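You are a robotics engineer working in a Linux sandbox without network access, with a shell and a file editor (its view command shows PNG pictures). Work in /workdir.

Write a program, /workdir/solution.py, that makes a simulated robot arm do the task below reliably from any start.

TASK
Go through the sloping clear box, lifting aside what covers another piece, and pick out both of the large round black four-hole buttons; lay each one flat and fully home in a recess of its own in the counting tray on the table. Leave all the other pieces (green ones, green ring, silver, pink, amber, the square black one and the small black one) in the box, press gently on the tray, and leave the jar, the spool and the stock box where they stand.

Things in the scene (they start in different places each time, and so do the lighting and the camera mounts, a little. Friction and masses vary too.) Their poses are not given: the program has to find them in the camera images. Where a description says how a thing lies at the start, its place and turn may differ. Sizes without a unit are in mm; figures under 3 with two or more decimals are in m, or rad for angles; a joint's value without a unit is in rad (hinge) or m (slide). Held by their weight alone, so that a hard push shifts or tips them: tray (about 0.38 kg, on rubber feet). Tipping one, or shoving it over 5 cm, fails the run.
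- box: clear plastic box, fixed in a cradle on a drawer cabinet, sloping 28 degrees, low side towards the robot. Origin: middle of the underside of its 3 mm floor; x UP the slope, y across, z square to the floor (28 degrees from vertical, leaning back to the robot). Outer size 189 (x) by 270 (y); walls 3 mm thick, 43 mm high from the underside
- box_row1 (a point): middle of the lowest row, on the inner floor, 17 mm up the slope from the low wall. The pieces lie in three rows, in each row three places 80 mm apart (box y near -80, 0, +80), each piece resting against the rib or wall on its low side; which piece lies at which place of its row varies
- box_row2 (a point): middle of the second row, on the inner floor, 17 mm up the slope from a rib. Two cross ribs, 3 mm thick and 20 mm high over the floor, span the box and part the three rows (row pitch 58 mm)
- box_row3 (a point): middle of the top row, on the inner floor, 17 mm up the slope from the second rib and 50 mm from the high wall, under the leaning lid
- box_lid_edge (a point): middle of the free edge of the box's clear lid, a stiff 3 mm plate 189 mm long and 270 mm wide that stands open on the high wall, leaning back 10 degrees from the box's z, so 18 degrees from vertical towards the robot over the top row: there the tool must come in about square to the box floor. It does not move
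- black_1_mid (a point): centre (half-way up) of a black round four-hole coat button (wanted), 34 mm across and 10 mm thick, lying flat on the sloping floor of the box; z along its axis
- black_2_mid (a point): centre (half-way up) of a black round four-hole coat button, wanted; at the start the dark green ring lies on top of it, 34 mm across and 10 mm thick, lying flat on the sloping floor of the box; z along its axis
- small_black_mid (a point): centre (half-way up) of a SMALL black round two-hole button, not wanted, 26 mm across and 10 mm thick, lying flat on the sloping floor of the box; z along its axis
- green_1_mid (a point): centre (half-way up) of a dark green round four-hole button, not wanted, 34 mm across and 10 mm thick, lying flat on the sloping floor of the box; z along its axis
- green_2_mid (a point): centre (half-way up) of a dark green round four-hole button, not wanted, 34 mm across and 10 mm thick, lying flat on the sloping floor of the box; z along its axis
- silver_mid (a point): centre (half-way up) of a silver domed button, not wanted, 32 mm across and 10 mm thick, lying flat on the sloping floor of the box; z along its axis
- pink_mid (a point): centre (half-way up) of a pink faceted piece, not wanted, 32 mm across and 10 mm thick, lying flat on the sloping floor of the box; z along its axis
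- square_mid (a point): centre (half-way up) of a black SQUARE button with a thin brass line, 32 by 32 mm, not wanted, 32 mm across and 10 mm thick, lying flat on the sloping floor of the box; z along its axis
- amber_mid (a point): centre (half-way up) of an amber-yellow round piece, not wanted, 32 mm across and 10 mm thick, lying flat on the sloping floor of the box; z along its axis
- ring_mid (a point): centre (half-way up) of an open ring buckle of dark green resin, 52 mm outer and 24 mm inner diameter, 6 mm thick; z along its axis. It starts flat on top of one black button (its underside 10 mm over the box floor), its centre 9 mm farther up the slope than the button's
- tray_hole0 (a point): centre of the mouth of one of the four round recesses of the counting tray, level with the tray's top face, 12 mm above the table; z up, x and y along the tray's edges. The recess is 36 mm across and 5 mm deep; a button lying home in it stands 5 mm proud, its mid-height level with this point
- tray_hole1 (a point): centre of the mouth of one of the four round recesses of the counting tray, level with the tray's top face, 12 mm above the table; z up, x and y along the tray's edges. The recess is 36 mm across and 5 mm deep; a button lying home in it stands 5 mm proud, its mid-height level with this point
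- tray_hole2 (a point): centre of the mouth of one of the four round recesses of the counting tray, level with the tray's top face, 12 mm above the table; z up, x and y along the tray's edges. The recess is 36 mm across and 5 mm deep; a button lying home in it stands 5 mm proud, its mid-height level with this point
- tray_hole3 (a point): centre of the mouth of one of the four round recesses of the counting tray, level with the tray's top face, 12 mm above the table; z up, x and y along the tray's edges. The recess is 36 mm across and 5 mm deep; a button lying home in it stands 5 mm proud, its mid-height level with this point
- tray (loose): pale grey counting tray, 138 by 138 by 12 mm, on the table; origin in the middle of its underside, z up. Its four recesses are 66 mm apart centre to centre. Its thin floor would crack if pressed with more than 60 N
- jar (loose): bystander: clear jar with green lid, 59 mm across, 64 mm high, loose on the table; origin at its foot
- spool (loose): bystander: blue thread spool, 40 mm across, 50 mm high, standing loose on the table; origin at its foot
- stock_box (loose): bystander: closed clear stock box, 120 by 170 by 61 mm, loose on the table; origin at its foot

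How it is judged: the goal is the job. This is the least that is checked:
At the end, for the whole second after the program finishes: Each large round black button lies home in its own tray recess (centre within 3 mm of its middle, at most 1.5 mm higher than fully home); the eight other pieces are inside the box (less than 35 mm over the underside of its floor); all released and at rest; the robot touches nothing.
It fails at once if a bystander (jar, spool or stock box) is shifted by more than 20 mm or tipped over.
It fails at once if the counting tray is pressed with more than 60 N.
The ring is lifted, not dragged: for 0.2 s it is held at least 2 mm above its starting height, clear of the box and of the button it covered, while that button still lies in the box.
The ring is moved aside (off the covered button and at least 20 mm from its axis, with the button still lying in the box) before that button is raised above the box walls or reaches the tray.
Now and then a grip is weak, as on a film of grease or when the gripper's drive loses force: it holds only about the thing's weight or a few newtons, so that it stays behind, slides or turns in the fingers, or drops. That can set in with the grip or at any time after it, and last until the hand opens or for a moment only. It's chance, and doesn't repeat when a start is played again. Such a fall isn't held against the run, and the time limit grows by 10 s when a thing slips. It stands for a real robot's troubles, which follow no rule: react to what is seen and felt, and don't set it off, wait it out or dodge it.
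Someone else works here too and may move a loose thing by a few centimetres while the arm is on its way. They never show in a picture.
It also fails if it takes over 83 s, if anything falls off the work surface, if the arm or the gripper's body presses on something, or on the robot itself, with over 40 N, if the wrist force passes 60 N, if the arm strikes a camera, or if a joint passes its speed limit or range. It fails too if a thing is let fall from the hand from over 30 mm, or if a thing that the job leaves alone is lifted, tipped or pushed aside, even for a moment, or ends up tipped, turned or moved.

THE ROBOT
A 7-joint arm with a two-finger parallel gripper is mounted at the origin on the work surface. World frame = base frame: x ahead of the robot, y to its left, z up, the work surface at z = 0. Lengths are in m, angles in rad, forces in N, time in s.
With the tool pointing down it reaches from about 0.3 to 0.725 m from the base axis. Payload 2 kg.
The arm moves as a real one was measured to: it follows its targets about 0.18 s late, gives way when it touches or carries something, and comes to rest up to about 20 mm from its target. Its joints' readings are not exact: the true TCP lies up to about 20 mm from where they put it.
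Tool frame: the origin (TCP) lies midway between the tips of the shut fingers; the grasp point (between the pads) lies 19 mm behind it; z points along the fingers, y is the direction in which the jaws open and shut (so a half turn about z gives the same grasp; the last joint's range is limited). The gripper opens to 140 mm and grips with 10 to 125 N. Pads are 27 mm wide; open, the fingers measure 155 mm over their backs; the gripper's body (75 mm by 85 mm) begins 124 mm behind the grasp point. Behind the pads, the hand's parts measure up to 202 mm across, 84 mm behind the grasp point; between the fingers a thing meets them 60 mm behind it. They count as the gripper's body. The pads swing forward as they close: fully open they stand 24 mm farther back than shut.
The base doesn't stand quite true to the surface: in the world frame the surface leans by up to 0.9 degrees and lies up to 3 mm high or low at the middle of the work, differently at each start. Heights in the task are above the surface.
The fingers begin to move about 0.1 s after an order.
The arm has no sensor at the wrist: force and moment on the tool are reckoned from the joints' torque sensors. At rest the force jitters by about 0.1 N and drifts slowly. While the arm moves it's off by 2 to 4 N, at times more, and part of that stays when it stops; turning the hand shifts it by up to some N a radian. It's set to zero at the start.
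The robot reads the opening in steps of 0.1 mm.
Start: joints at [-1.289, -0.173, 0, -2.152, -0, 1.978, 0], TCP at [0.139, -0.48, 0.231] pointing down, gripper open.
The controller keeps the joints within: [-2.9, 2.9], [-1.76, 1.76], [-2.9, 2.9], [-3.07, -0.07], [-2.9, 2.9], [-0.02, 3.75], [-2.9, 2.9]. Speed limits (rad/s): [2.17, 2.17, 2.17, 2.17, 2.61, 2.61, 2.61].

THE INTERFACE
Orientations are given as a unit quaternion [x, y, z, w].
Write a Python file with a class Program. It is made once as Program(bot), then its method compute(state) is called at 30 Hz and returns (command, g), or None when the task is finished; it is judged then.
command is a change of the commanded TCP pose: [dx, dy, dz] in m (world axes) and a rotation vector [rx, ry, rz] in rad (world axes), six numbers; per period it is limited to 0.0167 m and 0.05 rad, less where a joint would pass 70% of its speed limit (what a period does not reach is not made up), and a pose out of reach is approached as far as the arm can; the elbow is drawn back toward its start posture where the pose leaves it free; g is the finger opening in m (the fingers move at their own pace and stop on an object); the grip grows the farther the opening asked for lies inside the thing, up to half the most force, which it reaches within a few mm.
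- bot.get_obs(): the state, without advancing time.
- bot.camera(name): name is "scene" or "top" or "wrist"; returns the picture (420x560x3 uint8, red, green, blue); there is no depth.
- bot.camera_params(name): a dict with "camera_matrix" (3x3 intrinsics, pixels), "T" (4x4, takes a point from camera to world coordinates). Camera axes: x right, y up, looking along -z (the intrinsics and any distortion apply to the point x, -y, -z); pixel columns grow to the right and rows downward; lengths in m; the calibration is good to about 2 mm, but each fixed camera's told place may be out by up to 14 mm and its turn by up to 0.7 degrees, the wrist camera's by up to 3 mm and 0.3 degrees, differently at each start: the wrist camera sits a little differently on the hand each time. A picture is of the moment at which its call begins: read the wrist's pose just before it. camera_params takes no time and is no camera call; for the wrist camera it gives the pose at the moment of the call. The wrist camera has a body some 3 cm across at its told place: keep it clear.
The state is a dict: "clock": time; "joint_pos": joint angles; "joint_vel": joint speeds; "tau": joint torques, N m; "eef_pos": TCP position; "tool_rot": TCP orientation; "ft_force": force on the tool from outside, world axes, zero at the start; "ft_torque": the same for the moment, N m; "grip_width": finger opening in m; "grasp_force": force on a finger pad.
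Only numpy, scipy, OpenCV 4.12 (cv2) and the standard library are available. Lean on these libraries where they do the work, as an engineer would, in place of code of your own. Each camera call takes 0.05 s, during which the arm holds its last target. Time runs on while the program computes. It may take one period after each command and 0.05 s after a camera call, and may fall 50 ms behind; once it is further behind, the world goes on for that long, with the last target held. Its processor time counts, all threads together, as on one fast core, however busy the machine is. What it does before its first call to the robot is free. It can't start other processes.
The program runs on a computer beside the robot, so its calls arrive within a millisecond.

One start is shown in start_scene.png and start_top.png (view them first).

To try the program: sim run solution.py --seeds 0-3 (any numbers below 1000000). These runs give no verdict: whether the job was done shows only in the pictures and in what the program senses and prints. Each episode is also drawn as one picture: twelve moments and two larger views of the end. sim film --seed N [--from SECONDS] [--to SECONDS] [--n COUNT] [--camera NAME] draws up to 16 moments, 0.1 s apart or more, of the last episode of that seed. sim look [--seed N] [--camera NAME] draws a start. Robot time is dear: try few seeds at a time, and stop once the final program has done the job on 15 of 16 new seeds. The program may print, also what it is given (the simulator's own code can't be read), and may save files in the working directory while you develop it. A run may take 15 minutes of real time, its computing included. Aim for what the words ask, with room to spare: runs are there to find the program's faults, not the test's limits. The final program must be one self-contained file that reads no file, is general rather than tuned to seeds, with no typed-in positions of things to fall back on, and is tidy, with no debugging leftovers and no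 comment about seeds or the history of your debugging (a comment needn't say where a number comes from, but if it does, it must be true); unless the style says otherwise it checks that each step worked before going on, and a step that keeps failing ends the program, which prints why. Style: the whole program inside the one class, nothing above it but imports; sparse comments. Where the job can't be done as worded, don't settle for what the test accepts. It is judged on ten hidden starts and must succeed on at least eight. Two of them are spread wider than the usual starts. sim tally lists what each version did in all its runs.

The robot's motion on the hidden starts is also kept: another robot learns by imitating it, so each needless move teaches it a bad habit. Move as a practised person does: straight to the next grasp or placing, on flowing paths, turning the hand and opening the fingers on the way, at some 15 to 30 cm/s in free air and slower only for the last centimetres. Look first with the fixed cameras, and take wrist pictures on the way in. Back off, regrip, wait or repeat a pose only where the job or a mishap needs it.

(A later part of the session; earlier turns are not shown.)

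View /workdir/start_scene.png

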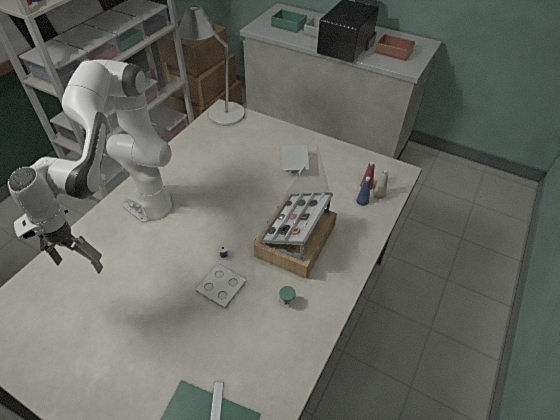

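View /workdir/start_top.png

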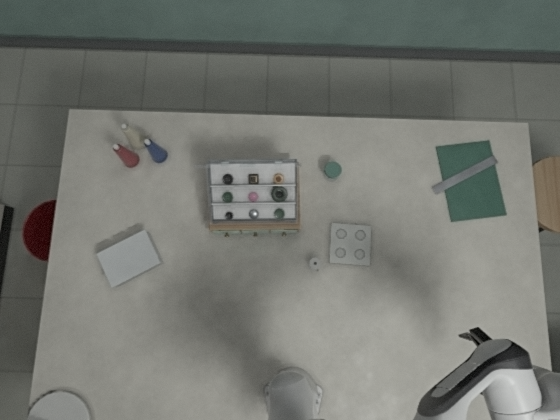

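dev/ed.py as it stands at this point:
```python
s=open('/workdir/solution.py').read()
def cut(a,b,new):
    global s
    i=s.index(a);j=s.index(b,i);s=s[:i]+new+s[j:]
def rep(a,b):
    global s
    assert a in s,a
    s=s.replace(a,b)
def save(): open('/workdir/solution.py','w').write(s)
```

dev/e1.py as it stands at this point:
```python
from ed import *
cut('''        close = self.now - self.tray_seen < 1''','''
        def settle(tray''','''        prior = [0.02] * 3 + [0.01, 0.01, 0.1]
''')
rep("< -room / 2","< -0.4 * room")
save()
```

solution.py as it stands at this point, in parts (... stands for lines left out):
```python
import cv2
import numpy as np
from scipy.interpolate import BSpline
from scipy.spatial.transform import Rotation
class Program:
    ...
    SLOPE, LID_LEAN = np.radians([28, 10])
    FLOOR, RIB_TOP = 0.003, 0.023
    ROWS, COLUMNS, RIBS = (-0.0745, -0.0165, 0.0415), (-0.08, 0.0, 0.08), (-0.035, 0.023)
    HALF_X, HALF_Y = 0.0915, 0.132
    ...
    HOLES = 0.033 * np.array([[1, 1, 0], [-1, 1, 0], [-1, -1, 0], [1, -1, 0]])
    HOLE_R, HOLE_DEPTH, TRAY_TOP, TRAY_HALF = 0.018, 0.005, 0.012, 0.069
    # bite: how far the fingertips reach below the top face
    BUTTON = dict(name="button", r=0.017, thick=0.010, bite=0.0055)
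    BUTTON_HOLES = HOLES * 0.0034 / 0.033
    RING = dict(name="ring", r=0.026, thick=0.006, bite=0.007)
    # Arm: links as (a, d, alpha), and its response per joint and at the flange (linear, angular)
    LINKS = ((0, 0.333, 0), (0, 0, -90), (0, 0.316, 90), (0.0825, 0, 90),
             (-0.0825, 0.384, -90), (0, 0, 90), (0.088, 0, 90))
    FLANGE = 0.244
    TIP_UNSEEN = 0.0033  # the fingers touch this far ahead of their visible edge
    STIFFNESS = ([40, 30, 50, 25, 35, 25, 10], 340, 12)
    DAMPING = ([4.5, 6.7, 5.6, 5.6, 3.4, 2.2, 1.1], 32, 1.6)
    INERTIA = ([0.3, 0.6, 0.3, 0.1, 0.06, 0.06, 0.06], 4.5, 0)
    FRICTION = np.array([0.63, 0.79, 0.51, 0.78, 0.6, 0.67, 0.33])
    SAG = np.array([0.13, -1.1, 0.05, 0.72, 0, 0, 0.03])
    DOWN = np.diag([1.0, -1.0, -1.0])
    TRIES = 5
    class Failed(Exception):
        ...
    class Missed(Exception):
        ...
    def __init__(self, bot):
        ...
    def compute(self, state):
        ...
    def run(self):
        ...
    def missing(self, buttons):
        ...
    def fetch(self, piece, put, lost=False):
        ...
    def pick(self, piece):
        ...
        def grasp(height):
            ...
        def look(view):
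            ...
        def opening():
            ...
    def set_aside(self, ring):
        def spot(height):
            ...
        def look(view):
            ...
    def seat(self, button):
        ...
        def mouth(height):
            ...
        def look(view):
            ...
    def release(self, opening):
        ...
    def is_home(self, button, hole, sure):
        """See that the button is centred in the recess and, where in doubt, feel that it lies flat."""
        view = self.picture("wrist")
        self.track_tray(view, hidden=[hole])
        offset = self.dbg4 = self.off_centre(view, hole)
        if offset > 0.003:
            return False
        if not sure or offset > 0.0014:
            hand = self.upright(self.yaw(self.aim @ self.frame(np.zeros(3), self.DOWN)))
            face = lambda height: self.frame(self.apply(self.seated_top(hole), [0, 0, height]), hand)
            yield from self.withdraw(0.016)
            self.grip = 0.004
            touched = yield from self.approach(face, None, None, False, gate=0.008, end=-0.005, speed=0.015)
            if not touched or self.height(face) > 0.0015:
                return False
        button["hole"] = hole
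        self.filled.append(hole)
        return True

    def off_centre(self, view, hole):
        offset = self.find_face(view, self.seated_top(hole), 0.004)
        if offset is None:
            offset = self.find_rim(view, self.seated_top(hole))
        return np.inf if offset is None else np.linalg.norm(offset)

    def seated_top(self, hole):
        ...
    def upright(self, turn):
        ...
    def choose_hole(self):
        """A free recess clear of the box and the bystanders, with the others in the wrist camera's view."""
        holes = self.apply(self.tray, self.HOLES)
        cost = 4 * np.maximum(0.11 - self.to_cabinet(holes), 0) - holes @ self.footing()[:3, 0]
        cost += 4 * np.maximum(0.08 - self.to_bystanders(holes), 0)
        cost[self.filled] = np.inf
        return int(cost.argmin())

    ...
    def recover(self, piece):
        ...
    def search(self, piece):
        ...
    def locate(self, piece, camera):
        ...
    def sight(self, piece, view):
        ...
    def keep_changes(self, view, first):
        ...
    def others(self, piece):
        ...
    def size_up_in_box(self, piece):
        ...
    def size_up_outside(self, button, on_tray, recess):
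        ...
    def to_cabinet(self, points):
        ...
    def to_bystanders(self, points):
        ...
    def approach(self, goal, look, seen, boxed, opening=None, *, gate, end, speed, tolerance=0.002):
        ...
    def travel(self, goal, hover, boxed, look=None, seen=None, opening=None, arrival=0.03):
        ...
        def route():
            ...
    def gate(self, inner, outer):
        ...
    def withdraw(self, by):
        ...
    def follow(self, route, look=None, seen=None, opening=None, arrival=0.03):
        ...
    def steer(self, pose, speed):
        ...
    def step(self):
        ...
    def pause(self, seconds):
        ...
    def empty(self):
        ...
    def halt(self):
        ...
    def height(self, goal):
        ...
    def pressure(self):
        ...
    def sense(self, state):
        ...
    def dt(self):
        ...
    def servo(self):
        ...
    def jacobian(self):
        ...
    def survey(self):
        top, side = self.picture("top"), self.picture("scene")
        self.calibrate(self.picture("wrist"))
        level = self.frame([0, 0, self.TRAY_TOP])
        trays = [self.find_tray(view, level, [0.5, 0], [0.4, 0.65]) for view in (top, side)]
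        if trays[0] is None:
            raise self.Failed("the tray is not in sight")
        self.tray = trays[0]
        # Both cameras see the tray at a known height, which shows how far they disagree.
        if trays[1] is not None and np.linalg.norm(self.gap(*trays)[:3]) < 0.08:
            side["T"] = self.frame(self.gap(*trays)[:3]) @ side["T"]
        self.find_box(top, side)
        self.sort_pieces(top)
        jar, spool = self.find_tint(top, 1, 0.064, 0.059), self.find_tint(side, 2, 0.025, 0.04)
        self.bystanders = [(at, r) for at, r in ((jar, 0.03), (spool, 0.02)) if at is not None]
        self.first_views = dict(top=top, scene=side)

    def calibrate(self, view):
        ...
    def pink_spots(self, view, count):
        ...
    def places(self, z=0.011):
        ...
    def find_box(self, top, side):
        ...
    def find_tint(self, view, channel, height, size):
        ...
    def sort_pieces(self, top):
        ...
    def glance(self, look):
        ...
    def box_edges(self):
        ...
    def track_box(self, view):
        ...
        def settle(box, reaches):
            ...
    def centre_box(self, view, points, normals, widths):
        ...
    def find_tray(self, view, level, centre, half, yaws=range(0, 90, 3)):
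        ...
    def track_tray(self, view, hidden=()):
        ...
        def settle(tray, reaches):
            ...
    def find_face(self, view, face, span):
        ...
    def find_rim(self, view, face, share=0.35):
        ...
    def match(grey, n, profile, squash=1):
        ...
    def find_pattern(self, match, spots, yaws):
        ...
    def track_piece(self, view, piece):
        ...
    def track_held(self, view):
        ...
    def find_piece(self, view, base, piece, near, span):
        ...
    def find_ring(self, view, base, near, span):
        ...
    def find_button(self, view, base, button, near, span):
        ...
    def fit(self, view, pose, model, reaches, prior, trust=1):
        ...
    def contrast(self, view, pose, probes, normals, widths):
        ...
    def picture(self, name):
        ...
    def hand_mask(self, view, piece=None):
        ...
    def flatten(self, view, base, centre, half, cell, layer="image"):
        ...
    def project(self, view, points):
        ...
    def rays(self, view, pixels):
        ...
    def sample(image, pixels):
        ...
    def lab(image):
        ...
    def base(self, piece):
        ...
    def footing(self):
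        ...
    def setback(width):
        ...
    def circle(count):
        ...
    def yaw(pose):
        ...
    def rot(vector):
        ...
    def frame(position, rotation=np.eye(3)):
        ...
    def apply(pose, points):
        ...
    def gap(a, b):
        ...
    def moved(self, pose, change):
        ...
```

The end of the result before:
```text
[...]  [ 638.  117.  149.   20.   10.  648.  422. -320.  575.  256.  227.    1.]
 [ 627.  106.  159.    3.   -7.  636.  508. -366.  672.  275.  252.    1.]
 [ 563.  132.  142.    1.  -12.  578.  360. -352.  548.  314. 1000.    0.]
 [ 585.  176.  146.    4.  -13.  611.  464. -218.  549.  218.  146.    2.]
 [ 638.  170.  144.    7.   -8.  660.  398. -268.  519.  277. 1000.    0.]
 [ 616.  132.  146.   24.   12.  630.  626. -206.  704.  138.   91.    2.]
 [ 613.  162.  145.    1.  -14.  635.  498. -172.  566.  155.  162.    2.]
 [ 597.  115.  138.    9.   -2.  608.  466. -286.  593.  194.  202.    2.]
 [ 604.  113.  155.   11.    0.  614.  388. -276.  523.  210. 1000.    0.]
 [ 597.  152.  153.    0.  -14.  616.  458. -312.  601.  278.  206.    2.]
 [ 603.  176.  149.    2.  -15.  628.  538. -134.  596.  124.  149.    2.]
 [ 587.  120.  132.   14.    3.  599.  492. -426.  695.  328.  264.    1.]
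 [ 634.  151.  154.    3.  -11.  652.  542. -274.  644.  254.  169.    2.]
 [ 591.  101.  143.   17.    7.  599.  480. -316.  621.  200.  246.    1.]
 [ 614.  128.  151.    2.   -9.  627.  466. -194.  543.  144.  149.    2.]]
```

```bash
cd /workdir/dev && cp ../solution.py sol_dbg.py && cat > e1.py <<'E'
from ed import *
import ed,re
rep('''        if trays[0] is None:
            raise self.Failed("the tray is not in sight")
        self.tray = trays[0]
''','''        trays = [tray for tray in trays if tray is not None]
        if not trays:
            raise self.Failed("the tray is not in sight")
        self.tray = trays[0]
''')
rep("if trays[1] is not None and np","if len(trays) == 2 and np")
rep('''        cost += 4 * np.maximum(0.08 - self.to_bystanders(holes), 0)
''','''        cost += 4 * np.maximum(0.08 - self.to_bystanders(holes), 0)
        cost += 4 * np.maximum(np.linalg.norm(holes[:, :2], axis=1) - self.REACH, 0)
''')
rep("    FLANGE = 0.244\n","    FLANGE, REACH = 0.244, 0.72\n")
rep("offset = self.dbg4 = self","offset = self")
ed.s=re.sub(r"\n *self\.(fit)?dbg.*","",ed.s)
save()
E
python3 e1.py; cd ..; grep -n dbg solution.py; awk 'length>120{print FILENAME":"NR}' solution.py; wc -l solution.py; sed -n 1,500p solution.py
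```

```text
997 solution.py
import cv2
import numpy as np
from scipy.interpolate import BSpline
from scipy.spatial.transform import Rotation


class Program:
    """Free button to the tray, ring to the place it left, uncovered button to the tray."""

    # Box frame
    SLOPE, LID_LEAN = np.radians([28, 10])
    FLOOR, RIB_TOP = 0.003, 0.023
    ROWS, COLUMNS, RIBS = (-0.0745, -0.0165, 0.0415), (-0.08, 0.0, 0.08), (-0.035, 0.023)
    HALF_X, HALF_Y = 0.0915, 0.132
    # Tray frame, with its origin in the top face
    HOLES = 0.033 * np.array([[1, 1, 0], [-1, 1, 0], [-1, -1, 0], [1, -1, 0]])
    HOLE_R, HOLE_DEPTH, TRAY_TOP, TRAY_HALF = 0.018, 0.005, 0.012, 0.069
    # bite: how far the fingertips reach below the top face
    BUTTON = dict(name="button", r=0.017, thick=0.010, bite=0.0055)
    BUTTON_HOLES = HOLES * 0.0034 / 0.033
    RING = dict(name="ring", r=0.026, thick=0.006, bite=0.007)
    # Arm: links as (a, d, alpha), and its response per joint and at the flange (linear, angular)
    LINKS = ((0, 0.333, 0), (0, 0, -90), (0, 0.316, 90), (0.0825, 0, 90),
             (-0.0825, 0.384, -90), (0, 0, 90), (0.088, 0, 90))
    FLANGE, REACH = 0.244, 0.72
    TIP_UNSEEN = 0.0033  # the fingers touch this far ahead of their visible edge
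    STIFFNESS = ([40, 30, 50, 25, 35, 25, 10], 340, 12)
    DAMPING = ([4.5, 6.7, 5.6, 5.6, 3.4, 2.2, 1.1], 32, 1.6)
    INERTIA = ([0.3, 0.6, 0.3, 0.1, 0.06, 0.06, 0.06], 4.5, 0)
    FRICTION = np.array([0.63, 0.79, 0.51, 0.78, 0.6, 0.67, 0.33])
    SAG = np.array([0.13, -1.1, 0.05, 0.72, 0, 0, 0.03])
    DOWN = np.diag([1.0, -1.0, -1.0])
    TRIES = 5

    class Failed(Exception):
        """The job cannot go on."""

    class Missed(Exception):
        """A step did not work and may be tried again."""

    def __init__(self, bot):
        cv2.setNumThreads(1)
        self.bot = bot
        self.job = self.run()
        self.time = None
        self.grip = 0.14
        self.held = None
        self.filled = []
        self.mount = np.zeros(3)
        self.box_seen = self.tray_seen = self.last_look = -np.inf
        self.twist = np.zeros(6)
        self.trim, self.lean = np.zeros(7), np.zeros(7)
        self.force_zero = np.zeros(3)

    def compute(self, state):
        self.sense(state)
        if self.time is None:
            self.time = self.now
            self.aim = self.ref = self.sent = self.pose
        try:
            next(self.job)
        except StopIteration:
            return None
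        except self.Failed as why:
            print("Stopped:", why)
            return None
        return self.servo(), self.grip

    # ---- the job

    def run(self):
        self.survey()
        yield
        button, ring, covered = self.wanted
        yield from self.fetch(button, self.seat)
        yield from self.fetch(ring, self.set_aside)
        yield from self.fetch(covered, self.seat)
        for _ in range(3):
            yield from self.withdraw(0.06)
            astray = self.missing((button, covered))
            if astray is None:
                print("Both buttons lie in the tray.")
                return
            print(f"{self.now:.1f} s, button: it is no longer in its recess")
            self.filled.remove(astray["hole"])
            yield from self.fetch(astray, self.seat, lost=True)
        raise self.Failed("the buttons do not stay in their recesses")

    def missing(self, buttons):
        view = self.picture("wrist")
        self.track_tray(view)
        for button in buttons:
            top = self.seated_top(button["hole"])
            in_sight = self.sample(view["free"], self.project(view, top[:3, 3] + 0.007 * self.circle(8)[None])).all()
            if in_sight and self.off_centre(view, button["hole"]) > 0.003:
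                return button

    def fetch(self, piece, put, lost=False):
        for attempt in range(self.TRIES):
            try:
                if (attempt or lost) and (yield from self.recover(piece)):
                    return
                if not self.held:
                    yield from self.pick(piece)
                yield from put(piece)
                return
            except self.Missed as why:
                print(f"{self.now:.1f} s, {piece['name']}: {why}")
        raise self.Failed(f"the {piece['name']} could not be moved in {self.TRIES} tries")

    def pick(self, piece):
        size, boxed = 2 * piece["r"], piece["boxed"]
        piece["seen"] = -np.inf

        def grasp(height):
            x, y, top = piece["at"]
            if boxed:
                row = min(self.ROWS, key=lambda r: abs(r + 0.0105 - x))
                x = np.clip(x, row + 0.003, row + 0.018)
            z = top - piece["bite"] - self.setback(size) + height
            return self.base(piece) @ self.frame([x, y, z], self.rot([0, 0, piece["turn"]]) @ self.DOWN)

        def look(view):
            if not boxed or self.track_box(view):
                self.track_piece(view, piece)

        def opening():
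            to_wall = self.HALF_Y - abs(piece["at"][1]) - piece["r"] if boxed else 1
            return size + 2 * np.clip(to_wall - 0.0105, 0.002, piece["slack"])

        touched = yield from self.approach(grasp, look, lambda: piece["seen"], boxed, opening,
                                           gate=0.02, end=0 if boxed else -0.025, speed=0.04 if boxed else 0.025)
        if not boxed and touched:
            # Outside the box the height is known only by touch.
            piece["at"][2] = self.pose[2, 3] + self.setback(self.grip) + piece["proud"]
            self.aim = grasp(max(piece["bite"] + 0.001 - piece["proud"], 0))
        elif not boxed or touched and self.height(grasp) > piece["bite"] - 0.002:
            raise self.Missed("the fingers did not get down beside it")
        start, firm = self.now, 0
        while firm < 2 and self.now - start < 1.2:
            self.grip = max(size - 0.005, self.grip - (0.003 if boxed else 0.0015))
            yield
            firm = firm + 1 if self.state["grasp_force"] > 15 else 0
        if self.empty() or self.state["grip_width"] > size + 0.002:
            raise self.Missed("it is not between the fingers")
        x, _, z = self.apply(np.linalg.inv(self.pose) @ self.base(piece), piece["at"])
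        piece.update(in_hand=np.array([x, 0, z]), left=True, loosened=False, gripped_at=self.pose[2, 3])
        self.held = piece

    def set_aside(self, ring):
        def spot(height):
            x = min(self.RIBS[1] + 0.006 + ring["r"] - ring["in_hand"][0], 0.062)
            y = np.clip(self.wanted[0]["home"][1], self.COLUMNS[0], self.COLUMNS[2])
            under = max(ring["in_hand"][2] + ring["thick"], -self.setback(2 * ring["r"]))
            return self.box @ self.frame([x, y, self.FLOOR + under + 0.0005 + height], self.DOWN)

        def look(view):
            self.track_box(view)
            self.track_held(view)

        touched = yield from self.approach(spot, look, lambda: self.box_seen, True, gate=0.023, end=0, speed=0.04)
        if touched and self.height(spot) > 0.012:
            raise self.Missed("it met something on the way down")
        ring["at"] = self.apply(np.linalg.inv(self.box) @ self.pose, ring["in_hand"])
        yield from self.release(2 * ring["r"] + 0.01)
        if self.find_ring(self.picture("wrist"), self.box, ring["at"], 0.015) is None:
            raise self.Missed("it does not lie where it was put")

    def seat(self, button):
        hole = self.choose_hole()
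        turn = self.yaw(self.box)

        def mouth(height):
            hand = self.upright(turn)
            under = button["in_hand"] + [0, 0, button["thick"]]
            return self.frame(self.apply(self.tray, self.HOLES[hole] + [0, 0, height]) - hand @ under, hand)

        def look(view):
            self.track_tray(view)
            self.track_held(view)

        room = min(self.HOLE_DEPTH, button["in_hand"][2] + button["thick"] + self.setback(2 * button["r"]))
        for _ in range(2):
            yield from self.approach(mouth, look, lambda: self.tray_seen, False,
                                     gate=0.005, end=-room - 0.004, speed=0.02, tolerance=0.0006)
            entered = self.height(mouth) < -0.4 * room
            # A button that has turned in the fingers touches early however well it is aimed.
            if entered or button["loosened"]:
                break
        button.update(boxed=False, turn=turn, at=self.apply(self.pose, button["in_hand"]))
        yield from self.release(2 * button["r"] + 0.014)
        if not (yield from self.is_home(button, hole, sure=entered and not button["strayed"])):
            raise self.Missed("it does not lie flat in the recess")

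    def release(self, opening):
        self.held, self.grip = None, opening
        start = self.now
        while self.state["grip_width"] < opening - 0.002:
            if self.now - start > 1.5:
                raise self.Failed("the fingers do not open")
            yield

    def is_home(self, button, hole, sure):
        """See that the button is centred in the recess and, where in doubt, feel that it lies flat."""
        view = self.picture("wrist")
        self.track_tray(view, hidden=[hole])
        offset = self.off_centre(view, hole)
        if offset > 0.003:
            return False
        if not sure or offset > 0.0014:
            hand = self.upright(self.yaw(self.aim @ self.frame(np.zeros(3), self.DOWN)))
            face = lambda height: self.frame(self.apply(self.seated_top(hole), [0, 0, height]), hand)
            yield from self.withdraw(0.016)
            self.grip = 0.004
            touched = yield from self.approach(face, None, None, False, gate=0.008, end=-0.005, speed=0.015)
            if not touched or self.height(face) > 0.0015:
                return False
        button["hole"] = hole
        self.filled.append(hole)
        return True

    def off_centre(self, view, hole):
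        offset = self.find_face(view, self.seated_top(hole), 0.004)
        if offset is None:
            offset = self.find_rim(view, self.seated_top(hole))
        return np.inf if offset is None else np.linalg.norm(offset)

    def seated_top(self, hole):
        return self.tray @ self.frame(self.HOLES[hole] + [0, 0, self.BUTTON["thick"] - self.HOLE_DEPTH])

    def upright(self, turn):
        """The hand's rotation square to the table."""
        return self.tray[:3, :3] @ self.rot([0, 0, turn - self.yaw(self.tray)]) @ self.DOWN

    def choose_hole(self):
        """A free recess clear of the box and the bystanders, with the others in the wrist camera's view."""
        holes = self.apply(self.tray, self.HOLES)
        cost = 4 * np.maximum(0.11 - self.to_cabinet(holes), 0) - holes @ self.footing()[:3, 0]
        cost += 4 * np.maximum(0.08 - self.to_bystanders(holes), 0)
        cost += 4 * np.maximum(np.linalg.norm(holes[:, :2], axis=1) - self.REACH, 0)
        cost[self.filled] = np.inf
        return int(cost.argmin())

    # ---- mishaps

    def recover(self, piece):
        """Get ready for another try. Tells whether the piece already lies well."""
        if self.held:
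            yield from self.withdraw(0.08)
            return False
        if self.state["grip_width"] < 0.02:
            yield from self.withdraw(0.015)
        self.grip = 2 * piece["r"] + 0.017
        piece["strayed"] = True
        yield from self.search(piece)
        if piece["boxed"]:
            dx, dy, _ = np.abs(piece["at"] - self.wanted[2]["at"])
            if piece["name"] == "ring" and piece["lifted"] and (dx > 0.04 or dy > 0.066):
                return True
            self.size_up_in_box(piece)
            return False
        if self.to_cabinet(np.linspace(self.tray[:3, 3], piece["at"])).min() < 0.03:
            raise self.Failed("the button has fallen where the box is in the hand's way")
        x, y, _ = self.apply(np.linalg.inv(self.tray), piece["at"])
        apart = np.linalg.norm(self.HOLES[:, :2] - [x, y], axis=1)
        if apart.min() < 0.0025 and "felt" not in piece:
            piece["felt"] = True
            if (yield from self.is_home(piece, int(apart.argmin()), sure=False)):
                return True
            yield from self.withdraw(0.015)
        self.size_up_outside(piece, on_tray=max(abs(x), abs(y)) < self.TRAY_HALF, recess=apart.min())
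        return False

    def search(self, piece):
        """Look from where the hand is, then from over the box and the tray, and last with the fixed cameras."""
        level = self.footing()[:3, :3] @ self.DOWN
        lookouts = [(lambda h: self.box @ self.frame([0.06, 0, 0.11 + h / 10], self.DOWN), True),
                    (lambda h: self.frame(self.tray[:3, 3] + [0, 0, 0.2 + h / 10], level), False)]
        if self.to_cabinet(self.pose[None, :3, 3])[0] > 0.05:
            lookouts.reverse()
        while not (yield from self.locate(piece, "wrist")):
            if not lookouts:
                for camera in ("top", "scene"):
                    if (yield from self.locate(piece, camera)):
                        return
                raise self.Failed(f"the {piece['name']} is not seen lying flat anywhere")
            goal, boxed = lookouts.pop(0)
            yield from self.travel(goal, 0, boxed, opening=lambda: 0.1)

    def locate(self, piece, camera):
        """Look until two sightings agree."""
        start, last = self.now, None
        while self.now - start < (0.8 if last is None else 3):
            yield from self.pause(0.2)
            boxed, at = self.sight(piece, self.picture(camera))
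            if at is not None and last is not None and np.linalg.norm(at - last) < 0.004:
                piece.update(boxed=boxed, at=at)
                return True
            last = at
        return False

    def sight(self, piece, view):
        """Whether the piece lies in the box, and where."""
        if view["name"] == "wrist":
            self.track_box(view)
            at = self.find_piece(view, self.box, piece, [0, 0, 0.015], 0.125)
            if at is not None and abs(at[0]) < self.HALF_X:
                return True, at
            self.track_tray(view)
        else:
            self.keep_changes(view, self.first_views[view["name"]])
        if piece["name"] == "ring":
            return False, None
        corners = [[x, y, z] for x in (-0.095, 0.095) for y in (-0.135, 0.135) for z in (0, 0.043)]
        cv2.fillConvexPoly(view["free"], cv2.convexHull(np.int32(self.project(view, self.apply(self.box, corners)))), 0)
        near = np.r_[(self.tray[:2, 3] + self.box[:2, 3]) / 2, self.tray[2, 3]]
        return False, self.find_button(view, np.eye(4), piece, near, 0.32)

    def keep_changes(self, view, first):
        """Leave free only the pixels around what has turned dark since the start, and is not the hand."""
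        now, before = (cv2.blur(v["grey"], (3, 3)) for v in (view, first))
        view.update(T=first["T"], free=cv2.dilate(np.uint8(now < 0.55 * before), np.ones((9, 9))))
        axis = self.project(view, self.apply(self.pose, [[0, 0, -0.02], [0, 0, -0.08], [0, 0, -0.3]])).astype(int)
        cv2.line(view["free"], axis[0], axis[1], 0, 24)
        cv2.line(view["free"], axis[1], axis[2], 0, 50)

    def others(self, piece):
        """The places in the box that other pieces still take."""
        gone = [p["home"] for p in self.wanted if p["name"] == "button" and (p["left"] or p is piece)]
        return np.array([p for p in self.places() if all(np.linalg.norm((p - g)[:2]) > 0.03 for g in gone)])

    def size_up_in_box(self, piece):
        """Set a dropped piece's height, and the room for the fingers, from what lies around it."""
        x, y, _ = piece["at"]
        dx, dy = np.abs(self.others(piece)[:, :2] - [x, y]).T
        on_piece = np.hypot(dx, dy).min() < piece["r"] + 0.009
        on_rib = np.abs(np.array(self.RIBS) - x).min() < piece["r"] - 0.005
        raised = on_piece or on_rib and piece["name"] == "ring"
        piece["at"][2] = self.FLOOR + piece["thick"] + (0.01 if raised else 0)
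        piece["bite"] = 0.0045 if raised and piece["name"] == "ring" else self.BUTTON["bite"]
        room = np.r_[self.HALF_Y - abs(y), [] if raised else dy[dx < 0.03] - 0.016].min() - piece["r"]
        if room < 0.005:
            raise self.Failed(f"the {piece['name']} has fallen where there is no room for the fingers")
        piece.update(turn=0.0, slack=np.clip(room - 0.01, 0.002, 0.006))

    def size_up_outside(self, button, on_tray, recess):
        """Set a stray button's height, and turn the jaws to where they have room."""
        proud = button["thick"] - (self.HOLE_DEPTH if recess < 0.0025 else 0.0025 if recess < 0.015 else 0)
        button["at"][2] = self.tray[2, 3] + proud - (0 if on_tray else self.TRAY_TOP)
        # A button tilted on a rim is levelled by gripping it across the last grip.
        liked = button["turn"] + (np.pi / 2 if recess < 0.0025 and "felt" in button else 0)
        costs = {}
        for turn in self.yaw(self.box) + np.radians(np.arange(-90, 91, 10)):
            parts = lambda points: button["at"] + np.array(points) @ self.rot([0, 0, turn]).T
            pads = parts([[x, y, 0] for x in (-0.0135, 0.0135) for y in (-0.034, -0.018, 0.018, 0.034)])
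            hand = parts([[0, -0.075, 0], [0, 0.075, 0], [-0.085, 0, 0], [0.04, 0, 0]])
            gaps = [self.to_bystanders(pads) - 0.015, self.to_cabinet(hand)]
            gaps += [np.linalg.norm((pads - self.apply(self.tray, self.HOLES[k]))[:, :2], axis=1) - 0.017
                     for k in self.filled]
            if not on_tray:
                gaps.append(np.abs(self.apply(np.linalg.inv(self.tray), pads)[:, :2]).max(axis=1) - self.TRAY_HALF)
            costs[turn] = np.maximum(0.008 - np.concatenate(gaps), 0).sum() + 0.002 * np.sin(turn - liked) ** 2
        button.update(turn=min(costs, key=costs.get), proud=proud, slack=0.0085)

    def to_cabinet(self, points):
        outside = np.abs(self.apply(np.linalg.inv(self.footing()), points)[:, :2]) - [0.115, 0.15]
        return np.linalg.norm(np.maximum(outside, 0), axis=1) + np.minimum(outside.max(axis=1), 0)

    def to_bystanders(self, points):
        gaps = [np.linalg.norm((points - at)[:, :2], axis=1) - radius for at, radius in self.bystanders]
        return np.min(gaps + [np.ones(len(points))], axis=0)

    # ---- motion

    def approach(self, goal, look, seen, boxed, opening=None, *, gate, end, speed, tolerance=0.002):
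        """Go to the goal and sink onto it, below `gate` only when lined up. Tells whether the hand touched."""
        level = hover = gate + 0.008
        yield from self.travel(goal, hover, boxed, look, seen, opening, speed)
        start, lined_up = self.now, False
        while True:
            if look and (not lined_up or self.height(goal) > 0.014):
                self.glance(look)
            aside = np.linalg.norm(self.apply(np.linalg.inv(goal(0)), self.pose[:3, 3])[:2])
            astray = aside > tolerance + 0.005
            if astray or not lined_up:
                self.force_zero += 0.2 * (self.state["ft_force"] - self.force_zero)
                lined_up = level < gate + 0.002 and aside < tolerance * max(1, self.now - start)
                lined_up = lined_up and (not seen or self.now - seen() < 1)
                if self.now - start > 3:
                    raise self.Missed("the hand cannot be lined up")
            lowest = hover if astray else end if lined_up else gate
            level = max(lowest, level - min(speed, 0.015 + 6 * (level - end)) * self.dt)
            self.steer(goal(level), 0.1)
            if self.pressure() > 4 and (lined_up or self.pressure() > 8):
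                self.halt()
                return True
            if level == end and (self.height(goal) < end + 0.0015 or self.now - start > 5):
                return False
            yield from self.step()

    def travel(self, goal, hover, boxed, look=None, seen=None, opening=None, arrival=0.03):
        """Go to `hover` over the goal, clear of the box's walls and lid."""
        start = self.aim
        x, y, z = self.apply(np.linalg.inv(self.box), start[:3, 3])
        inside = abs(x) < 0.13 and abs(y) < 0.16
        below = np.linalg.norm(self.apply(np.linalg.inv(goal(0)), start[:3, 3])[:2]) < 0.006
        rise = max((0.065 if boxed else 0.09) - z if inside else 0.11 - start[2, 3], 0)
        lifts = rise * np.array([0.4, 1])
        # A button goes up plumb as far as the lid allows, so that it falls back in its place if it slips.
        plumb = bool(self.held and inside and not boxed and not self.wanted[1]["strayed"])
        shifts = plumb * np.clip(0.056 - x + np.tan(self.LID_LEAN) * lifts, 0, np.tan(self.SLOPE) * lifts)
        leave = [start @ self.frame([shift, 0, -lift]) for shift, lift in zip(shifts, lifts)]

        def route():
            if below:
                return [goal(hover + 0.004), goal(hover)]
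            if inside and boxed:
                return leave + [goal(hover + 0.035), goal(hover + 0.012), goal(hover)]
            arrive = [goal(0.1), goal(hover + 0.03), goal(hover)]
            if inside == boxed:
                return leave + arrive
            ends = (leave[1], arrive[0]) if inside else (arrive[0], leave[1])
            return leave + [self.gate(*ends)] + arrive

        yield from self.follow(route, look, seen, opening, arrival)

    def gate(self, inner, outer):
        """Where a move crosses the box's rim: high, in front of the lid, and still mostly tilted."""
        footing = self.footing()
        a, b = (self.apply(np.linalg.inv(footing), pose[:3, 3]) for pose in (inner, outer))
        line = np.linspace(a, b, 300)
        out = (np.abs(line[:, 1]) > 0.21) | (line[:, 0] < -0.2)
        x, y, z = line[out.argmax() if out.any() else -1]
        x = min(x, -0.04)
        z = max(z, 0.1 + max(x, -0.1) * np.tan(self.SLOPE))
        turned = self.moved(inner, 0.3 * self.gap(outer, inner))
        return self.frame(self.apply(footing, [x, y, z]), turned[:3, :3])

    def withdraw(self, by):
        start = self.aim
        yield from self.follow(lambda: [start @ self.frame([0, 0, -k * by]) for k in (0.5, 1)])
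        while np.linalg.norm(self.twist[:3]) > 0.01:
            yield

    def follow(self, route, look=None, seen=None, opening=None, arrival=0.03):
        """Move the aim along a spline that is redrawn as the pictures correct its poses."""
        grid = np.linspace(0, 1, 80)
        start, u, speed, left, waited = self.aim, 0.0, 0.0, np.inf, 0.0
        while u < 1:
            if look and left < 0.26:
                self.glance(look)
            points = np.array([self.gap(pose, start) for pose in [start] + route()])
            spline = BSpline(np.r_[0, 0, np.linspace(0, 1, len(points) - 1), 1, 1], points, 2)
            steps = np.diff(spline(grid), axis=0)
            steps = np.maximum(np.linalg.norm(steps[:, :3], axis=1), 0.3 * np.linalg.norm(steps[:, 3:], axis=1))
            length = np.r_[0, np.cumsum(steps + 1e-9)]
            done = np.interp(u, grid, length)
            left = length[-1] - done
            speed = min(0.26, speed + 0.6 * self.dt, arrival + 2.3 * left)
            if seen and left < 0.05 and self.now - seen() > 1:
                speed, waited = 0.0, waited + self.dt
                if waited > 1.2:
                    raise self.Missed("the wrist camera does not show where to go")
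            u = np.interp(done + speed * self.dt, length, grid)
            self.steer(self.moved(start, spline(u)), speed + 0.05)
            if opening and (left < 0.03 or np.linalg.norm(self.gap(self.pose, start)[:3]) > 0.025):
                self.grip = opening()
            self.force_zero += 0.1 * (self.state["ft_force"] - self.force_zero)
            yield from self.step()

    def steer(self, pose, speed):
        change = self.gap(pose, self.aim)
        self.aim = self.moved(self.aim, change / max(1, np.linalg.norm(change[:3]) / (speed * self.dt)))

    def step(self):
        if np.linalg.norm(self.state["ft_force"]) > 25:
            self.halt()
            yield from self.pause(0.4)
            raise self.Failed("the hand ran into something")
        if self.held and self.state["grasp_force"] < 10:
            self.held["loosened"] = True
        elif self.held and self.pose[2, 3] > self.held["gripped_at"] + 0.03:
            self.held["lifted"] = True
        if self.held and self.empty():
            self.held = None
            raise self.Missed("it slipped from the fingers")
        yield

    def pause(self, seconds):
        start = self.now
        while self.now - start < seconds:
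            yield

    def empty(self):
        return self.state["grasp_force"] < 1 and self.state["grip_width"] < self.grip + 0.001

    def halt(self):
        self.aim = self.ref = self.pose
        self.twist = np.zeros(6)
```

```bash
cd /workdir/dev && cat > e1.py <<'E'
from ed import *
cut('''        start, firm = self.now, 0''','''        if self.empty() or''','''        while self.grip > size - 0.005:
            self.grip = max(size - 0.005, self.grip - (0.003 if boxed else 0.0015))
            yield
        start = self.now
        while self.state["grasp_force"] < 30 and self.now - start < 0.3:
            yield
''')
rep('''        if self.held and self.state["grasp_force"] < 10:
            self.held["loosened"] = True
        elif self.held and self.pose[2, 3] > self.held["gripped_at"] + 0.03:
            self.held["lifted"] = True
        if self.held and self.empty():
            self.held = None
            raise self.Missed("it slipped from the fingers")
        yield
''','''        if self.held:
            self.check_grip()
        yield

    def check_grip(self):
        if self.empty():
            self.held = None
            raise self.Missed("it slipped from the fingers")
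        if self.state["grasp_force"] < 10:
            self.held["loosened"] = True
        elif self.pose[2, 3] > self.held["gripped_at"] + 0.03:
            self.held["lifted"] = True
''')
rep('''    def missing(self, buttons):
''','''    def missing(self, buttons):
        """A button that ought to show in its recess and does not."""
''')
rep('''        corners = [[x, y, z] for x in (-0.095, 0.095) for y in (-0.135, 0.135) for z in (0, 0.043)]
        cv2.fillConvexPoly(view["free"], cv2.convexHull(np.int32(self.project(view, self.apply(self.box, corners)))), 0)
''','''        box = self.apply(self.box, [[x, y, z] for x in (-0.095, 0.095) for y in (-0.135, 0.135) for z in (0, 0.043)])
        cv2.fillConvexPoly(view["free"], cv2.convexHull(np.int32(self.project(view, box))), 0)
''')
rep("""    # bite: how far the fingertips reach below the top face
""","""    # Pieces; the bite is how far the fingertips reach below the top face
""")
rep('''    FLANGE, REACH = 0.244, 0.72
    TIP_UNSEEN = 0.0033  # the fingers touch this far ahead of their visible edge
''','')
rep('''    DOWN = np.diag''','''    FLANGE, REACH = 0.244, 0.72
    TIP_UNSEEN = 0.0033  # the fingers touch this far ahead of their visible edge
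    DOWN = np.diag''')
save()
E
python3 e1.py; cd ..; sed -n 503,545p solution.py >/dev/null; sed -n 555,900p solution.py; python3 -m pyflakes solution.py 2>&1 | head
```

```text
            link = link @ self.frame([0, 0, d], self.rot([0, 0, q]))
            axes.append(link[:3, 2])
            arms.append(self.pose[:3, 3] - link[:3, 3])
        return np.hstack([np.cross(axes, arms), axes]).T

    # ---- the first look

    def survey(self):
        top, side = self.picture("top"), self.picture("scene")
        self.calibrate(self.picture("wrist"))
        level = self.frame([0, 0, self.TRAY_TOP])
        trays = [self.find_tray(view, level, [0.5, 0], [0.4, 0.65]) for view in (top, side)]
        trays = [tray for tray in trays if tray is not None]
        if not trays:
            raise self.Failed("the tray is not in sight")
        self.tray = trays[0]
        # Both cameras see the tray at a known height, which shows how far they disagree.
        if len(trays) == 2 and np.linalg.norm(self.gap(*trays)[:3]) < 0.08:
            side["T"] = self.frame(self.gap(*trays)[:3]) @ side["T"]
        self.find_box(top, side)
        self.sort_pieces(top)
        jar, spool = self.find_tint(top, 1, 0.064, 0.059), self.find_tint(side, 2, 0.025, 0.04)
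        self.bystanders = [(at, r) for at, r in ((jar, 0.03), (spool, 0.02)) if at is not None]
        self.first_views = dict(top=top, scene=side)

    def calibrate(self, view):
        """Find how the wrist camera sits on the hand from where it sees the fingertips."""
        width = self.state["grip_width"]
        z = -self.setback(width) - self.TIP_UNSEEN
        points, normals = [], []
        for s in (-1, 1):
            points += [[x, s * width / 2, z] for x in np.linspace(-0.006, 0.006, 10)]
            normals += [[0, -s, 0]] * 10
            points += [[-0.0135, s * (width / 2 + y), z] for y in np.linspace(0.002, 0.005, 5)]
            normals += [[-1, 0, 0]] * 5
        view = dict(view, free=np.ones_like(view["free"]))
        model = np.array(points), np.array(normals, float), 0
        hand, miss, _ = self.fit(view, view["hand"], model, (0.007, 0.005, 0.002), [0.005] * 3 + [1e-6] * 3)
        if np.mean(miss < 0.0007) < 0.7:
            raise self.Failed("the wrist camera does not show the fingertips")
        self.mount = -self.apply(np.linalg.inv(view["hand"]), hand[:3, 3])

    def pink_spots(self, view, count):
        a, b = cv2.split(cv2.GaussianBlur(self.lab(view["image"])[..., 1:], (0, 0), 2))
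        pink = a - 0.5 * np.abs(b)
        pink -= np.maximum(cv2.blur(pink, (25, 25)), 0)
        y, x = np.nonzero((pink == cv2.dilate(pink, np.ones((15, 15)))) & (pink > 1))
        return np.c_[x, y][np.argsort(-pink[y, x])[:count]]

    def places(self, z=0.011):
        return np.array([[x, y, z] for x in self.ROWS for y in self.COLUMNS])

    def find_box(self, top, side):
        """Triangulate the pink piece, then turn the grid of places about it until all nine are taken."""
        views, darkness = (top, side), []
        for view in views:
            shade = view["image"].min(axis=2).astype(np.float32)
            around = cv2.morphologyEx(shade, cv2.MORPH_CLOSE, np.ones((19, 19)))
            darkness.append(cv2.GaussianBlur(1 - shade / (around + 1), (0, 0), 2))
        grid = np.vstack([self.places(), [[x, y, 0.005] for x in self.ROWS for y in (-0.04, 0.04)]])
        weights = np.r_[np.full(9, 1 / 9), np.full(6, -1 / 6)]
        eyes = [view["T"][:3, 3] for view in views]
        best, self.box = 0.4, None
        rays = self.rays(side, self.pink_spots(side, 40))
        for a in self.rays(top, self.pink_spots(top, 3)):
            for b in rays:
                reach = np.linalg.lstsq(np.c_[a, -b], eyes[1] - eyes[0], rcond=None)[0]
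                ends = eyes[0] + reach[0] * a, eyes[1] + reach[1] * b
                if np.linalg.norm(ends[0] - ends[1]) > 0.06 or not 0.02 < ends[0][2] < 0.35:
                    continue
                yaws = np.arctan2(ends[0][1], ends[0][0]) + np.radians(np.arange(-60, 61))
                turns = Rotation.from_euler("ZY", np.c_[yaws, np.full_like(yaws, -self.SLOPE)]).as_matrix()
                for place in self.places():
                    spread = (grid - place) @ turns.transpose(0, 2, 1)
                    score = sum(self.sample(dark, self.project(view, end + spread)) @ weights
                                for view, dark, end in zip(views, darkness, ends))
                    if score.max() > best:
                        best, turn = score.max(), turns[score.argmax()]
                        self.box = self.frame(ends[0] - turn @ place, turn)
        if self.box is None:
            raise self.Failed("the box is not in sight")

    def find_tint(self, view, channel, height, size):
        """A green (channel 1) or blue (channel 2) patch of the given size near the tray, if there is one."""
        half, cell = 0.3, 0.002
        centre = np.r_[self.tray[:2, 3], height]
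        tint = cv2.blur(self.lab(self.flatten(view, np.eye(4), centre, [half, half], cell))[..., channel], (5, 5))
        _, _, stats, centres = cv2.connectedComponentsWithStats(np.uint8(tint < np.median(tint) - 5))
        misfit = np.abs(stats[:, 2:4] * cell - size).max(axis=1)
        if misfit.min() < 0.02:
            return centre + np.r_[centres[misfit.argmin(), ::-1] * cell - half, 0]

    def sort_pieces(self, top):
        """The ring is the widest piece; the free button is the top row's piece with no yellow in it."""
        places, lab = self.places(0.013), self.lab(top["image"])
        colour = lambda points: self.sample(lab, self.project(top, self.apply(self.box, places[:, None] + points)))
        arcs = self.circle(24)[np.r_[3:8, 17:22]]
        flanks = colour(0.022 * arcs + [0.009, 0, 0])[..., 0].mean(axis=1)
        yellow = colour(np.vstack([r * self.circle(12) for r in (0.006, 0.009, 0.012)]))[..., 2].mean(axis=1)
        free, covered = places[6 + yellow[6:].argmin()], places[3 + flanks[3:6].argmin()]
        untouched = dict(boxed=True, left=False, lifted=False, strayed=False, turn=0.0, slack=0.006)
        self.wanted = [dict(kind, at=at, home=at, **untouched) for kind, at in
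                       ((self.BUTTON, free), (self.RING, covered + [0.009, 0, 0.006]), (self.BUTTON, covered))]

    # ---- wrist pictures

    def glance(self, look):
        if self.now - self.last_look > 0.22:
            self.last_look = self.now
            look(self.picture("wrist"))

    def box_edges(self):
        """Thirty points on each of the white floor's sides and ends, and sixty along each rib's bright top."""
        along_x, along_y = np.linspace(-0.085, 0.085, 30), np.linspace(-0.125, 0.125, 30)
        lines = [(np.c_[along_x, np.full((30, 2), [s * self.HALF_Y, self.FLOOR])], [0, -s, 0]) for s in (-1, 1)]
        cross = [(s * self.HALF_X, 0, self.FLOOR, -s) for s in (-1, 1)]
        cross += [(x, y, self.RIB_TOP, 1) for x in self.RIBS for y in (-0.002, 0.002)]
        lines += [(np.c_[np.full(30, x), along_y + y, np.full(30, z)], [s, 0, 0]) for x, y, z, s in cross]
        points, normals = np.vstack([p for p, _ in lines]), np.repeat([n for _, n in lines], 30, axis=0)
        return points, normals, 0.003 * (points[:, 2] == self.RIB_TOP)

    def track_box(self, view):
        model = points, normals, widths = self.box_edges()
        eye = self.apply(np.linalg.inv(self.box), view["T"][:3, 3])
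        # Seen from outside, the cradle hides the near edge of the floor.
        hidden = (np.sum((eye - points) * normals, axis=1) < -0.015) & (widths == 0)
        points[hidden] *= 100
        # A picture taken at speed is skewed, so it has less say in the tilt.
        speed = np.linalg.norm(self.jacobian() @ self.state["joint_vel"] * np.repeat([1, 0.25], 3))
        shift, turn = (0.005, 0.005) if self.box_seen > 0 and eye[2] < 0.3 else (0.02, 0.03)
        prior = [shift] * 3 + [0.006 if speed < 0.15 else 0.002] * 2 + [turn]
        trust = np.repeat([0.2, 0.2, 1, 1, 3, 3, 3, 3], 30)

        def settle(box, reaches):
            box, miss, shown = self.fit(view, box, model, reaches, prior, trust)
            good = miss < np.where(widths > 0, 0.0007, 0.002)
            good, shown = (flag.reshape(-1, 30).sum(axis=1) for flag in (good, shown))
            sides = max(good[:2]) >= 8 and all(good[:2] >= 0.35 * shown[:2] - 3)
            if not sides or min(good[4:]) < 5 or good.sum() < 0.6 * shown.sum():
                return False
            self.box, self.box_seen = box, self.now
            return True

        return (self.box_seen > 0 and settle(self.box, (0.005, 0.003, 0.003))
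                or settle(self.centre_box(view, *model), (0.008, 0.005, 0.003, 0.003)))

    def centre_box(self, view, points, normals, widths):
        """Slide the box's edges over the picture to where they match best."""
        offsets = np.arange(-36, 37) * 0.001
        probes = points[:, None] + offsets[:, None] * np.abs(normals[:, None])
        rise, free = self.contrast(view, self.box, probes, normals, widths)
        lines = (np.clip(rise, -10, 20) * free).reshape(-1, 30, len(offsets)).mean(axis=1)
        lines = cv2.blur(cv2.dilate(lines, np.ones((1, 5))), (3, 1))
        return self.box @ self.frame([offsets[part.sum(axis=0).argmax()] for part in (lines[2:], lines[:2])] + [0])

    def find_tray(self, view, level, centre, half, yaws=range(0, 90, 3)):
        """Match the recesses' dark circles on the plane `level`. It takes three to tell which is which."""
        cell = 0.002
        window = (level, [*centre, 0], half, cell)
        match = self.match(self.flatten(view, *window, layer="grey"), 14,
                           lambda r: -np.exp(-((r * cell - 0.017) / 0.003) ** 2))
        match *= self.flatten(view, *window, layer="free")
        scores, at, turn = self.find_pattern(match, self.HOLES / cell, yaws)
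        if np.sort(scores)[1] > 0.3:
            return level @ self.frame([*(at * cell + centre), 0], turn)

    def track_tray(self, view, hidden=()):
        holes = np.delete(self.HOLES, [*self.filled, *hidden], axis=0)
        rim = np.tile(self.circle(40), (len(holes), 1))
        out = np.repeat(self.circle(4), 20, axis=0)
        outline = self.TRAY_HALF * out + np.tile(np.linspace(-0.062, 0.062, 20), 4)[:, None] * np.cross([0, 0, 1], out)
        model = np.vstack([np.repeat(holes, 40, axis=0) + self.HOLE_R * rim, outline]), np.vstack([rim, -out]), 0
        prior = [0.02] * 3 + [0.01, 0.01, 0.1]

        def settle(tray, reaches):
            tray, miss, shown = self.fit(view, tray, model, reaches, prior)
            if np.sum(miss[:len(rim)] < 0.0007) < max(0.55 * shown[:len(rim)].sum(), 35):
                return False
            self.tray, self.tray_seen = tray, self.now
            return True

        if self.tray_seen > 0 and settle(self.tray, (0.004, 0.0025, 0.0015)):
            return True
        tray = self.find_tray(view, self.tray, [0, 0], [0.14, 0.14], range(-24, 25, 3))
        return tray is not None and settle(tray, (0.006, 0.004, 0.003, 0.0015))

    def find_face(self, view, face, span):
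        """The middle of a button's four holes in the frame `face`, which lies in its top."""
        cell = 0.0004
        half = [cell * round((span + 0.007) / cell)] * 2
        grey = self.flatten(view, face, [0, 0, -0.0007], half, cell, layer="grey")
        match = self.match(grey, 7, lambda r: np.exp(-(r * cell / 0.0012) ** 2))
        scores, at, turn = self.find_pattern(match, self.BUTTON_HOLES / cell, range(0, 90, 6))
        if np.sort(scores)[1] < 0.55 or scores.min() < 0.2:
            return None
        grid = np.moveaxis(np.indices(match.shape), 0, -1) - np.array(match.shape) // 2
        holes = (self.BUTTON_HOLES @ turn.T)[:, :2] / cell
        weights = [match ** 4 * (np.linalg.norm(grid - at - hole, axis=2) < 4) for hole in holes]
        centres = [np.tensordot(w, grid) / (w.sum() + 1e-9) for w in weights]
        return np.r_[np.average(centres - holes, axis=0, weights=scores ** 2) * cell, 0]

    def find_rim(self, view, face, share=0.35):
        """The middle of a button's outline: less exact, but glare hides the holes and its back has none."""
        radius, normals = self.BUTTON["r"], self.circle(60)
        facing = normals @ self.apply(np.linalg.inv(face), view["T"][:3, 3]) > radius
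        points = radius * normals - np.outer(np.where(facing, 0.008, 0.003), [0, 0, 1])
        pose, miss, shown = self.fit(view, face, (points, normals, 0), (0.005, 0.003, 0.0015), [0.01] * 2 + [1e-6] * 4)
        if np.sum(miss < 0.0008) > share * max(shown.sum(), 36):
            return self.apply(np.linalg.inv(face), pose[:3, 3])

    @staticmethod
    def match(grey, n, profile, squash=1):
        """How well a round pattern, given by its profile, fits at each pixel."""
        rows, columns = np.mgrid[-n:n + 1, -n:n + 1]
        pattern = profile(np.hypot(rows / squash, columns)).astype(np.float32)
        return np.pad(np.maximum(cv2.matchTemplate(grey, pattern, cv2.TM_CCOEFF_NORMED), 0), n)

    def find_pattern(self, match, spots, yaws):
        """Each spot's score, and their offset from the middle of `match` and turn, where they score best."""
        best = None
        for yaw in np.radians(yaws):
            turn = self.rot([0, 0, yaw])
            layers = np.array([np.roll(match, -c[:2], axis=(0, 1)) for c in np.rint(spots @ turn.T).astype(int)])
            i, j = np.unravel_index(layers.sum(axis=0).argmax(), match.shape)
            if best is None or layers[:, i, j].sum() > best[0].sum():
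                best = layers[:, i, j], np.array([i, j]) - np.array(match.shape) // 2, turn
        return best

    def track_piece(self, view, piece):
        span = 0.012 if self.now - piece["seen"] < 1 else 0.035
        at = self.find_piece(view, self.base(piece), piece, piece["at"], span)
        if at is not None:
            piece.update(at=at, seen=self.now)
            if not piece["left"]:
                piece["home"] = at

    def track_held(self, view):
        piece = self.held
        top = view["hand"] @ self.frame(piece["in_hand"], self.DOWN)
        if piece["name"] == "ring":
            at = self.find_ring(dict(view, free=self.hand_mask(view)), top, np.zeros(3), 0.012)
        else:
            at = self.find_face(view, top, 0.01)
        if at is not None:
            piece["in_hand"] = piece["in_hand"] + self.DOWN @ at

    def find_piece(self, view, base, piece, near, span):
        """The middle of the piece's top face in the frame `base`, at the height of `near`."""
        if piece["name"] == "ring":
            return self.find_ring(view, base, np.array(near), span)
        return self.find_button(view, base, piece, np.array(near), span)

    def find_ring(self, view, base, near, span):
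        cell, n = 0.001, 31
        window = (base, near - [0, 0, 0.003], [(int(span / cell) + n) * cell] * 2, cell)
        r, g, b = cv2.split(self.flatten(view, *window).astype(np.float32))
        green = np.clip((g - (r + b) / 2) / (g + 10), 0, 0.08) * self.flatten(view, *window, layer="free")
        # A dropped ring may lean on a rib, and then looks oval.
        match = np.max([self.match(green, n, lambda radius: np.clip(7.5 - np.abs(radius - 19), 0, 1), squash)
                        for squash in ((1, 0.75, 0.55) if self.wanted[1]["strayed"] else (1,))], axis=0)
        match *= cv2.blur(green, (41, 41)) > 0.01
        if match.max() > (0.75 if span > 0.05 else 0.62):
            crest = cv2.moments(np.maximum(match - 0.95 * match.max(), 0))
            return near + np.r_[np.array([crest["m01"], crest["m10"]]) / crest["m00"] * cell - window[2], 0]

    def find_button(self, view, base, button, near, span):
        """A colourless dark disc of the right size; in a wrist picture its four holes give the centre."""
        searching, boxed, wrist = span > 0.05, base is self.box, view["name"] == "wrist"
        cell = 0.002 if searching else 0.001
        size = self.BUTTON["r"] / cell
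        n = int(size) + 4
        half = np.full(2, (int(span / cell) + n) * cell)
        window = (base, near - [0, 0, 0.003], half, cell)
        lab = self.lab(self.flatten(view, *window))
        free = self.flatten(view, *window, layer="free").astype(np.float32)
        slopes = np.gradient(cv2.GaussianBlur(lab[..., 0], (0, 0), 1))
        weight = free / (np.hypot(*slopes) + 2)
        offsets = np.mgrid[-n:n + 1, -n:n + 1].astype(np.float32)
        radius = np.hypot(*offsets) + 1e-6
        band, face = np.exp(-((radius - size) / 1.2) ** 2), np.float32(radius < 0.8 * size)
        sweep = lambda image, kernel: cv2.matchTemplate(image, kernel, cv2.TM_CCORR)
        score = sum(sweep(slope * weight, band * offset / radius) for slope, offset in zip(slopes, offsets))
        score /= np.maximum(sweep(free, band), 0.6 * band.sum())
        light, a, b = (sweep(lab[..., k], face) / face.sum() for k in range(3))
        score *= (a > -2.5) & (np.hypot(a, b) < 6)
        if searching and not boxed:
            score *= light < 0.6 * np.average(lab[..., 0], weights=free + 1e-6)
        seated = self.apply(np.linalg.inv(base) @ self.tray, self.HOLES[self.filled])
        for _ in range(5):
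            i, j = np.unravel_index(score.argmax(), score.shape)
            roundness = score[i, j]
            if roundness < (0.55 if searching and wrist else 0.4):
                return None
            cv2.circle(score, (int(j), int(i)), n // 2, 0, -1)
            at = near + np.r_[(np.array([i, j]) + n) * cell - half, 0]
            close_to = lambda points, reach: (np.linalg.norm((points - at)[:, :2], axis=1) < reach).any()
            taken = boxed and close_to(self.others(button), 0.022)
            if close_to(seated, 0.015 if wrist else 0.035) or taken and roundness < 0.72:
                continue
            shift = self.find_face(view, base @ self.frame(at), 0.005) if wrist else 0
            if shift is None and roundness > 0.62 and not taken:
                shift = self.find_rim(view, base @ self.frame(at), 0.65 if searching else 0.45)
            if shift is not None:
                return at + shift

    def fit(self, view, pose, model, reaches, prior, trust=1):
        """Move a pose until the model's edges, each lighter along its normal, lie on the picture's.

        Returns the pose, how far each point still is from its edge, and which points are in sight.
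        """
        points, normals, widths = model
        stiffness, total = np.square(0.0006 / np.array(prior)), np.zeros(6)
        for reach in reaches:
            eye = self.apply(np.linalg.inv(pose), view["T"][:3, 3])
            offsets = np.linspace(-reach, reach, 25)
            probes = points[:, None] + offsets[:, None] * normals[:, None]
            rise, free = self.contrast(view, pose, probes, normals, widths)
            shown = free[:, 4:21].all(axis=1)
            peak = (rise * (1 - 0.3 * (offsets / reach) ** 2)).argmax(axis=1)
            top = rise[np.arange(len(peak)), peak]
            crest = np.maximum(rise - 0.7 * top[:, None], 0) * (np.abs(offsets - offsets[peak, None]) < 0.0011)
            shift = crest @ offsets / (crest.sum(axis=1) + 1e-9)
            found = shown & (top > 4) & (peak > 0) & (peak < 24)
            planes = np.cross(np.cross([0, 0, 1], normals), points + shift[:, None] * normals - eye)
            planes /= np.linalg.norm(planes, axis=1, keepdims=True)
            miss = shift * np.sum(planes * normals, axis=1)
            rows = np.hstack([planes, np.cross(points, planes)])
            move = np.zeros(6)
            for scale in np.geomspace(reach, max(reach / 6, 0.0004), 5):
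                weight = found / (1 + ((miss - rows @ move) / scale) ** 2) ** 2 * trust
                move = np.linalg.solve(rows.T * weight @ rows + np.diag(stiffness),
                                       rows.T @ (weight * miss) - stiffness * total)
            total += move
            pose = pose @ self.frame(move[:3], self.rot(move[3:]))
        return pose, np.where(found, np.abs(miss - rows @ move), np.inf), shown

    def contrast(self, view, pose, probes, normals, widths):
        """How much lighter the picture gets along the normals, and whether the hand leaves it free.

        Where a width is given, the picture has to get darker again that much farther on.
        """
        blur = 0.0016 * np.linalg.norm(view["T"][:3, 3] - pose[:3, 3])
        half = np.reshape(widths, (-1, 1, 1)) / 2
        pixels = [self.project(view, self.apply(pose, probes + (s * half + t * blur) * normals[:, None]))
                  for s in (-1, 1) for t in (-1, 1)]
        a, b, c, d = (self.sample(view["grey"], p) for p in pixels)
```

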